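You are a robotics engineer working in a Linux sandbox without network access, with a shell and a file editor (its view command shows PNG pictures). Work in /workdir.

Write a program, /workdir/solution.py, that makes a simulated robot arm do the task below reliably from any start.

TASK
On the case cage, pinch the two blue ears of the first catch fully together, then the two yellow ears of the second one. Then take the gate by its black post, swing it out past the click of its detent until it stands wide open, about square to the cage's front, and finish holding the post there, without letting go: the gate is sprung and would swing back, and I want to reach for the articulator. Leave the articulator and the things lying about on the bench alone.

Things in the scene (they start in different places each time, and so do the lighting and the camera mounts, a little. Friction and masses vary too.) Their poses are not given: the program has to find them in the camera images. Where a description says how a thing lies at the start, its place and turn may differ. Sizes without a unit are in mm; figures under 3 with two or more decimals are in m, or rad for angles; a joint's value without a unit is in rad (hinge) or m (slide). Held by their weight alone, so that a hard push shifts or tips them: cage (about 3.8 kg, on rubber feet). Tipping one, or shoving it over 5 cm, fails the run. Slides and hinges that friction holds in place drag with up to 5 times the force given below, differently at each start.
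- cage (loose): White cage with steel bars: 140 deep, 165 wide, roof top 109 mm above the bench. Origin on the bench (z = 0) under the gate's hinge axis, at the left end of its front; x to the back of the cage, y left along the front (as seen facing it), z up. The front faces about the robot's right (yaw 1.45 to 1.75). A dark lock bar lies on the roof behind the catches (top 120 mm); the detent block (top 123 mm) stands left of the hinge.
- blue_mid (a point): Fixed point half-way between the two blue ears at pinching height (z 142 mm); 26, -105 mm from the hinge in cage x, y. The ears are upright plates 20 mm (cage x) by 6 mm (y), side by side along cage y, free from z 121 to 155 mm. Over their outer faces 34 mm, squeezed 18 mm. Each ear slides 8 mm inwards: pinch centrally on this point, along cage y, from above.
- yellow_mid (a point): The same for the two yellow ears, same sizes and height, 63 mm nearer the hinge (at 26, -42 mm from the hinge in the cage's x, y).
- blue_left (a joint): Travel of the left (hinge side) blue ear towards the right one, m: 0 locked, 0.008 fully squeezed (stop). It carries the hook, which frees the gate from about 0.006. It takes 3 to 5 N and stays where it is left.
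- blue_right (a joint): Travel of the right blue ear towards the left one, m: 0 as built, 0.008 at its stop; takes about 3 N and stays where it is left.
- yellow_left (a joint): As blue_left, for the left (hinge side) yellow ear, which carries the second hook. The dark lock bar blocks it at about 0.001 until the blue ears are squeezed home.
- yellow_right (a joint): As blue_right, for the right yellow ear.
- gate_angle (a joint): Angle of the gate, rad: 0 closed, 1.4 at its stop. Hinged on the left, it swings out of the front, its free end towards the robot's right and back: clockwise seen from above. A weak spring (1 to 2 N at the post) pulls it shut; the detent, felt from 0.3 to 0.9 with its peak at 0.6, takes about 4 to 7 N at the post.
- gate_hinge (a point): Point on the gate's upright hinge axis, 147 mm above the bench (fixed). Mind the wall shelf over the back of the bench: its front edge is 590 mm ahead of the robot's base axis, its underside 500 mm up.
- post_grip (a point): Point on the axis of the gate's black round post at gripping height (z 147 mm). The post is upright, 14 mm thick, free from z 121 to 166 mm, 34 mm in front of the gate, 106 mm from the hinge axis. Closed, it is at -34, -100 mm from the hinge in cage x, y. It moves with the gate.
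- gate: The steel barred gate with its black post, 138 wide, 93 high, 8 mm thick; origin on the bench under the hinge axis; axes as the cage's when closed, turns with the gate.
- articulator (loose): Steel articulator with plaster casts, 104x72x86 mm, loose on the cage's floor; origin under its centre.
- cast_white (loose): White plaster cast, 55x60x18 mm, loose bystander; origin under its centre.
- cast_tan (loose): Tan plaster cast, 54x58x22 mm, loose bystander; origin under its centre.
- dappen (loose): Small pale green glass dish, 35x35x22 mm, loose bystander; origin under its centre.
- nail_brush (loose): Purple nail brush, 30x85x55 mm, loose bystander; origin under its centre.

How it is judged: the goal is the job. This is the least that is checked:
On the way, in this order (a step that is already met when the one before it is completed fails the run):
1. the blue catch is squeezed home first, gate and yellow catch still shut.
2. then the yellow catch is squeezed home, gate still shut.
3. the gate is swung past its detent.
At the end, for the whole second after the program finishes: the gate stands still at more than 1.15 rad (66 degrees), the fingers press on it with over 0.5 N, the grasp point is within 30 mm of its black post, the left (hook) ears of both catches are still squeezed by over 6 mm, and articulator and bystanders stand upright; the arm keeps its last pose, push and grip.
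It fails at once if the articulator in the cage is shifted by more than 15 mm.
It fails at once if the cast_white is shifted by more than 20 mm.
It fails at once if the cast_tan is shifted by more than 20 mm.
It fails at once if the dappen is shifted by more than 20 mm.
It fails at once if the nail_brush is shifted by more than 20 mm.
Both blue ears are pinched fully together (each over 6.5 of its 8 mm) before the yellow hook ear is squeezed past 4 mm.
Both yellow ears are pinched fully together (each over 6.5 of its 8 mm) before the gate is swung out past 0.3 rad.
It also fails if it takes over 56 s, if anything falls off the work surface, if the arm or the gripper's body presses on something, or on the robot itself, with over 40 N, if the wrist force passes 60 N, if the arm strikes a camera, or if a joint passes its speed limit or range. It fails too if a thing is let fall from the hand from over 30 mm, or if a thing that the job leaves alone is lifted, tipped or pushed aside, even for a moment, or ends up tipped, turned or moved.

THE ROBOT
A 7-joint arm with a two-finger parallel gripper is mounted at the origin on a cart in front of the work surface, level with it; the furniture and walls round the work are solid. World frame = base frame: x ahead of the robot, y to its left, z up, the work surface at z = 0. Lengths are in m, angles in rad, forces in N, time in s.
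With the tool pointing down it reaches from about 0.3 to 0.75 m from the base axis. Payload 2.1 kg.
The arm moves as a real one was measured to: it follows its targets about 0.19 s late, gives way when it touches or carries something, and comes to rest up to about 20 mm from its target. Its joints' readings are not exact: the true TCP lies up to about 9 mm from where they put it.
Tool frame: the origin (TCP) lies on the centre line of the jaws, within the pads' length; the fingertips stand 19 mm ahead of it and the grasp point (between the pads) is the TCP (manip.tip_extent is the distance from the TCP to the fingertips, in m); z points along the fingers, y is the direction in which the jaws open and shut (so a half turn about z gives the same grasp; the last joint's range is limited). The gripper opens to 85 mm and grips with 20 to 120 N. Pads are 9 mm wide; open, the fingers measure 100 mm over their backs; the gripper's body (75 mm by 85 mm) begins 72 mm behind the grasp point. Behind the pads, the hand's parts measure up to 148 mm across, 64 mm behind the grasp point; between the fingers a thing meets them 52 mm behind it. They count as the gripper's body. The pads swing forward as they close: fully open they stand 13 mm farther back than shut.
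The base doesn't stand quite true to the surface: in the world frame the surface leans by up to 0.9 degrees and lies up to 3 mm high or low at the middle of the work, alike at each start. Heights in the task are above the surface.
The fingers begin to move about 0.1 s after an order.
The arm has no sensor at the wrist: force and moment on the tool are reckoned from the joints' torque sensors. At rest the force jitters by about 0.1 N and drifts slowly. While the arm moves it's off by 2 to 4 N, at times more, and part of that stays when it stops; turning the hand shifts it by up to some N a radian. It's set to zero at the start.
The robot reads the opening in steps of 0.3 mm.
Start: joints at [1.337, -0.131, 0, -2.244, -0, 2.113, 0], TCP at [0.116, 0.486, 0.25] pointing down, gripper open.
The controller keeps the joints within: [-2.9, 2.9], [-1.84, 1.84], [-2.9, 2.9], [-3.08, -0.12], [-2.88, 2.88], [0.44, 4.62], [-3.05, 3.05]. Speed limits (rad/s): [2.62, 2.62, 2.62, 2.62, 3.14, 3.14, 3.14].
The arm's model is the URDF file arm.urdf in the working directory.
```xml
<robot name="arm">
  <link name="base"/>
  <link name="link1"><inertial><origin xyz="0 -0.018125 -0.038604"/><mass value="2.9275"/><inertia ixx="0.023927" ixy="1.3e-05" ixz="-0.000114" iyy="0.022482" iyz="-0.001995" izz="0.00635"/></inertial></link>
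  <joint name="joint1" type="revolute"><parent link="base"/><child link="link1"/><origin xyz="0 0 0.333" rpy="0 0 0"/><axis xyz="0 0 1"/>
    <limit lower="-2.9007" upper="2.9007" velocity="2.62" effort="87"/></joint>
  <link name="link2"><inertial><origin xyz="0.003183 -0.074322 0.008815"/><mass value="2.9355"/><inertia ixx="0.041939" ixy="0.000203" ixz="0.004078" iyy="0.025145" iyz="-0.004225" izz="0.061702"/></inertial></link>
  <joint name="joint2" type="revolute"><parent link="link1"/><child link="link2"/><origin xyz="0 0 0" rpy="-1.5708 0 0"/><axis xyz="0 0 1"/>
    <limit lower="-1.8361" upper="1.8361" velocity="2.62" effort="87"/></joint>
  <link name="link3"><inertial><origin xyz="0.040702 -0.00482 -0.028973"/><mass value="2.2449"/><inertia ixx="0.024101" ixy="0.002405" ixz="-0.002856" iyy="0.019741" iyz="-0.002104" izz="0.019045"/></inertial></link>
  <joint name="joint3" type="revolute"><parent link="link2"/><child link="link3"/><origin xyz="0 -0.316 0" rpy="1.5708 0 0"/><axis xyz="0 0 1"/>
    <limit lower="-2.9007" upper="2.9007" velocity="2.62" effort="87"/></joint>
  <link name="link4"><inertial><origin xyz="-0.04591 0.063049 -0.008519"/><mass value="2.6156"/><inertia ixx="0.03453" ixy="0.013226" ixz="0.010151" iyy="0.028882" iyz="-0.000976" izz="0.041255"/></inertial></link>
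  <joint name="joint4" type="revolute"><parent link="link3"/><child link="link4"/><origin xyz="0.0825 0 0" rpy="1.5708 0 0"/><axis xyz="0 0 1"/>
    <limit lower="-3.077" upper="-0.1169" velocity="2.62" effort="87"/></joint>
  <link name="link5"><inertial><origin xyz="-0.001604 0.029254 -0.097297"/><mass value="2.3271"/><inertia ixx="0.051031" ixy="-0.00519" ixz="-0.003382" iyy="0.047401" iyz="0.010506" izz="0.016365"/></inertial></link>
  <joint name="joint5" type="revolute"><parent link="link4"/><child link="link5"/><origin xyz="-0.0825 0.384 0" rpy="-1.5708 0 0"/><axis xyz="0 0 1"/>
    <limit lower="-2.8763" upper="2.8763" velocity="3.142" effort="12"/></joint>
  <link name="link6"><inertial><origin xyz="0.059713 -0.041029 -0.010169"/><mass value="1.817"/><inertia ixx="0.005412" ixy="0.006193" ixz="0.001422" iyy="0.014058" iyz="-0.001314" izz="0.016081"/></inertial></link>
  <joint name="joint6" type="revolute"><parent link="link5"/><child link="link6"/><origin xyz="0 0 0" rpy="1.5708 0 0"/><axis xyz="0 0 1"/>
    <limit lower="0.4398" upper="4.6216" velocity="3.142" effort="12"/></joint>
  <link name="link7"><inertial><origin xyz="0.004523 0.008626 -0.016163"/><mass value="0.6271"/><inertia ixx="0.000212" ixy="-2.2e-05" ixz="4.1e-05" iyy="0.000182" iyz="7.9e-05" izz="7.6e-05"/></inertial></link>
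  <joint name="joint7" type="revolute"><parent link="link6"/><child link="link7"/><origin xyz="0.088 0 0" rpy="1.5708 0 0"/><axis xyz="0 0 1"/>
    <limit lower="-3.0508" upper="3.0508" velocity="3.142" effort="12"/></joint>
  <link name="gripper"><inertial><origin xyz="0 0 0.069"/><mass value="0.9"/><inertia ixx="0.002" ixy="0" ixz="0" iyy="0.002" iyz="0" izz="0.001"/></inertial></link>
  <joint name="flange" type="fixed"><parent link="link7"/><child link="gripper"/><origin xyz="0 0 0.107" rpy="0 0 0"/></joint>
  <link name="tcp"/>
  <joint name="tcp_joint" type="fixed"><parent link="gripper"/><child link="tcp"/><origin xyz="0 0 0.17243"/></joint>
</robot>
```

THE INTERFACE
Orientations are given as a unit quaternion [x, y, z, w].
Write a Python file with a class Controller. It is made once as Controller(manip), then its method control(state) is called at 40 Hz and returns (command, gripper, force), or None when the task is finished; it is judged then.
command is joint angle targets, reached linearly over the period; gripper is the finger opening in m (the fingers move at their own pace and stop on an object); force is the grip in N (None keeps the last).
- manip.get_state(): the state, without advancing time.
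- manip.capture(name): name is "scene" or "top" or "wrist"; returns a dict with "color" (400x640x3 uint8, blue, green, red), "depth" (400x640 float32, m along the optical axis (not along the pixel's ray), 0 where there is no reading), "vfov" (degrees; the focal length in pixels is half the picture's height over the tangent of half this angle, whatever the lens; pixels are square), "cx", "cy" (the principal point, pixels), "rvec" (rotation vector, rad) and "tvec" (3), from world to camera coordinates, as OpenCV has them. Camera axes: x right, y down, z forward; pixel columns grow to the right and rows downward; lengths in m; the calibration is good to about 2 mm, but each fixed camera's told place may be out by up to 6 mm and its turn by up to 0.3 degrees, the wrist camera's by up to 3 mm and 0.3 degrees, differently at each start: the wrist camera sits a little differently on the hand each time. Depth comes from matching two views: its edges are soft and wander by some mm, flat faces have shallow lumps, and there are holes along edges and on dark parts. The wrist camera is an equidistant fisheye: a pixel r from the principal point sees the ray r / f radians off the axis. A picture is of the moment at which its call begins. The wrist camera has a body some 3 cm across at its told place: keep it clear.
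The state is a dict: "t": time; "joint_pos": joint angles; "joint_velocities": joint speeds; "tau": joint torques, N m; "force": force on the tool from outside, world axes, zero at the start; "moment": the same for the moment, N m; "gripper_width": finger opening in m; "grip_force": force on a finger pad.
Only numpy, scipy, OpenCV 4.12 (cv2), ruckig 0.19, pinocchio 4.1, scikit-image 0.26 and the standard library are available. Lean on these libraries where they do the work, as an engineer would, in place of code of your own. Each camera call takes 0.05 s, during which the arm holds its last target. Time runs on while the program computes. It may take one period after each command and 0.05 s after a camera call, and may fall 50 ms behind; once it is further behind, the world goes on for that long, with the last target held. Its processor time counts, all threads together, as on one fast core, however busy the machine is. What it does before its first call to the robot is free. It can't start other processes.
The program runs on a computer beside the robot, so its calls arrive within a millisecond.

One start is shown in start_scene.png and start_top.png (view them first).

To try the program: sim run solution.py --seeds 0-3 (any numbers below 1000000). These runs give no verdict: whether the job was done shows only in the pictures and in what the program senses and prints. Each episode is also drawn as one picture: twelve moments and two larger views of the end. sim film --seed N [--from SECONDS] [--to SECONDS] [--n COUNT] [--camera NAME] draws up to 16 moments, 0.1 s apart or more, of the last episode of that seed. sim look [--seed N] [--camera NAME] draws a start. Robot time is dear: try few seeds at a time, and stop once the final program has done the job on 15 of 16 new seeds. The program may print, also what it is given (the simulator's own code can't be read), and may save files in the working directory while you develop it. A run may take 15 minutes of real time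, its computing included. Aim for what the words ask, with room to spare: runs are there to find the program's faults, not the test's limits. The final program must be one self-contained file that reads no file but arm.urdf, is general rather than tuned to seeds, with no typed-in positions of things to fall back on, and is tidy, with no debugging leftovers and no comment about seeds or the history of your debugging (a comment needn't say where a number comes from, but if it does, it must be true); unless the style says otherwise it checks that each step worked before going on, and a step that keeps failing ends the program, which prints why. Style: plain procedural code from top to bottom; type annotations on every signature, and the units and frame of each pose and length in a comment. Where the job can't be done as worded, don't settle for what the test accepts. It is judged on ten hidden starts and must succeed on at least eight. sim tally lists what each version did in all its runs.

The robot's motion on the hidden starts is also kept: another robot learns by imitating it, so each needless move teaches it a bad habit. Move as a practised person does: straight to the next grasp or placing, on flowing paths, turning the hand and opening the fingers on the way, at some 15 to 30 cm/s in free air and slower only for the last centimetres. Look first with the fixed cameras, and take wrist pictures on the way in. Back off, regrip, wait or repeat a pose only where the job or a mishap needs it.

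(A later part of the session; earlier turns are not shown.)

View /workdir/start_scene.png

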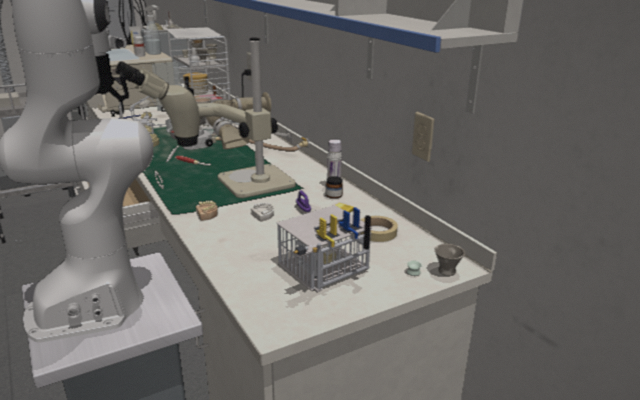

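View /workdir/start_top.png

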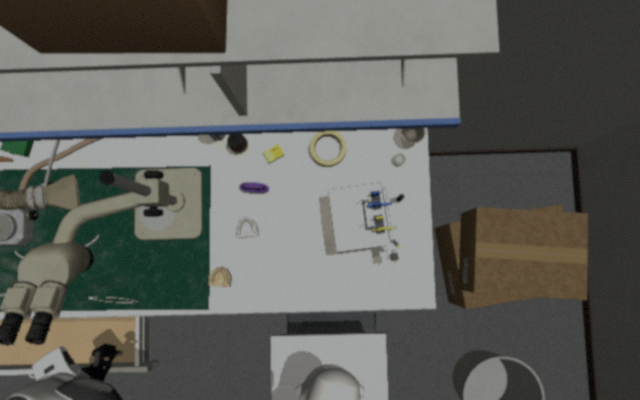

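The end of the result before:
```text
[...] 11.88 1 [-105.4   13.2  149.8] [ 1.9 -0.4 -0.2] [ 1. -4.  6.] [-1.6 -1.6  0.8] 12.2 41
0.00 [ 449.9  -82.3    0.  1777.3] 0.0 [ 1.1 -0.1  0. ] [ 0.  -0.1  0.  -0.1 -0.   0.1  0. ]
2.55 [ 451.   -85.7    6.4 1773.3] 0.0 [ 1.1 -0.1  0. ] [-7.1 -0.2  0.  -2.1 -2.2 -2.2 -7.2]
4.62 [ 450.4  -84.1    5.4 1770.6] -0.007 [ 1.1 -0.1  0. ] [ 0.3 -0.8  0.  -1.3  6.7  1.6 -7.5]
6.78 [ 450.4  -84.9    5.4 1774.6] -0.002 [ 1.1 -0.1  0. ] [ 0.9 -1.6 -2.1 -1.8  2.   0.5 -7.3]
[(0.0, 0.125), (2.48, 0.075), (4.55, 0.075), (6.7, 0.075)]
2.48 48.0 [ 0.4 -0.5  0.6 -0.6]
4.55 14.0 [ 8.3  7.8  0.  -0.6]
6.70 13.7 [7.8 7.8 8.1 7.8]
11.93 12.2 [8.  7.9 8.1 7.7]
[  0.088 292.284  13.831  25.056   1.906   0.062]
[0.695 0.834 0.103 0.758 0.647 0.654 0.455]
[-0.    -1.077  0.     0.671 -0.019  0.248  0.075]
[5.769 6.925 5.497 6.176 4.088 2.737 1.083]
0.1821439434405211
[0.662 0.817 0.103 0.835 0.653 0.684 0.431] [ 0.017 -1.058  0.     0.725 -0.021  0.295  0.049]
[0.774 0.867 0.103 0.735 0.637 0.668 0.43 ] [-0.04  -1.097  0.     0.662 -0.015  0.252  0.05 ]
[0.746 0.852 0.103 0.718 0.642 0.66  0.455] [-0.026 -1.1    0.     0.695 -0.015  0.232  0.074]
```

View /workdir/pics/a.png

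View /workdir/pics/film_23_2.png

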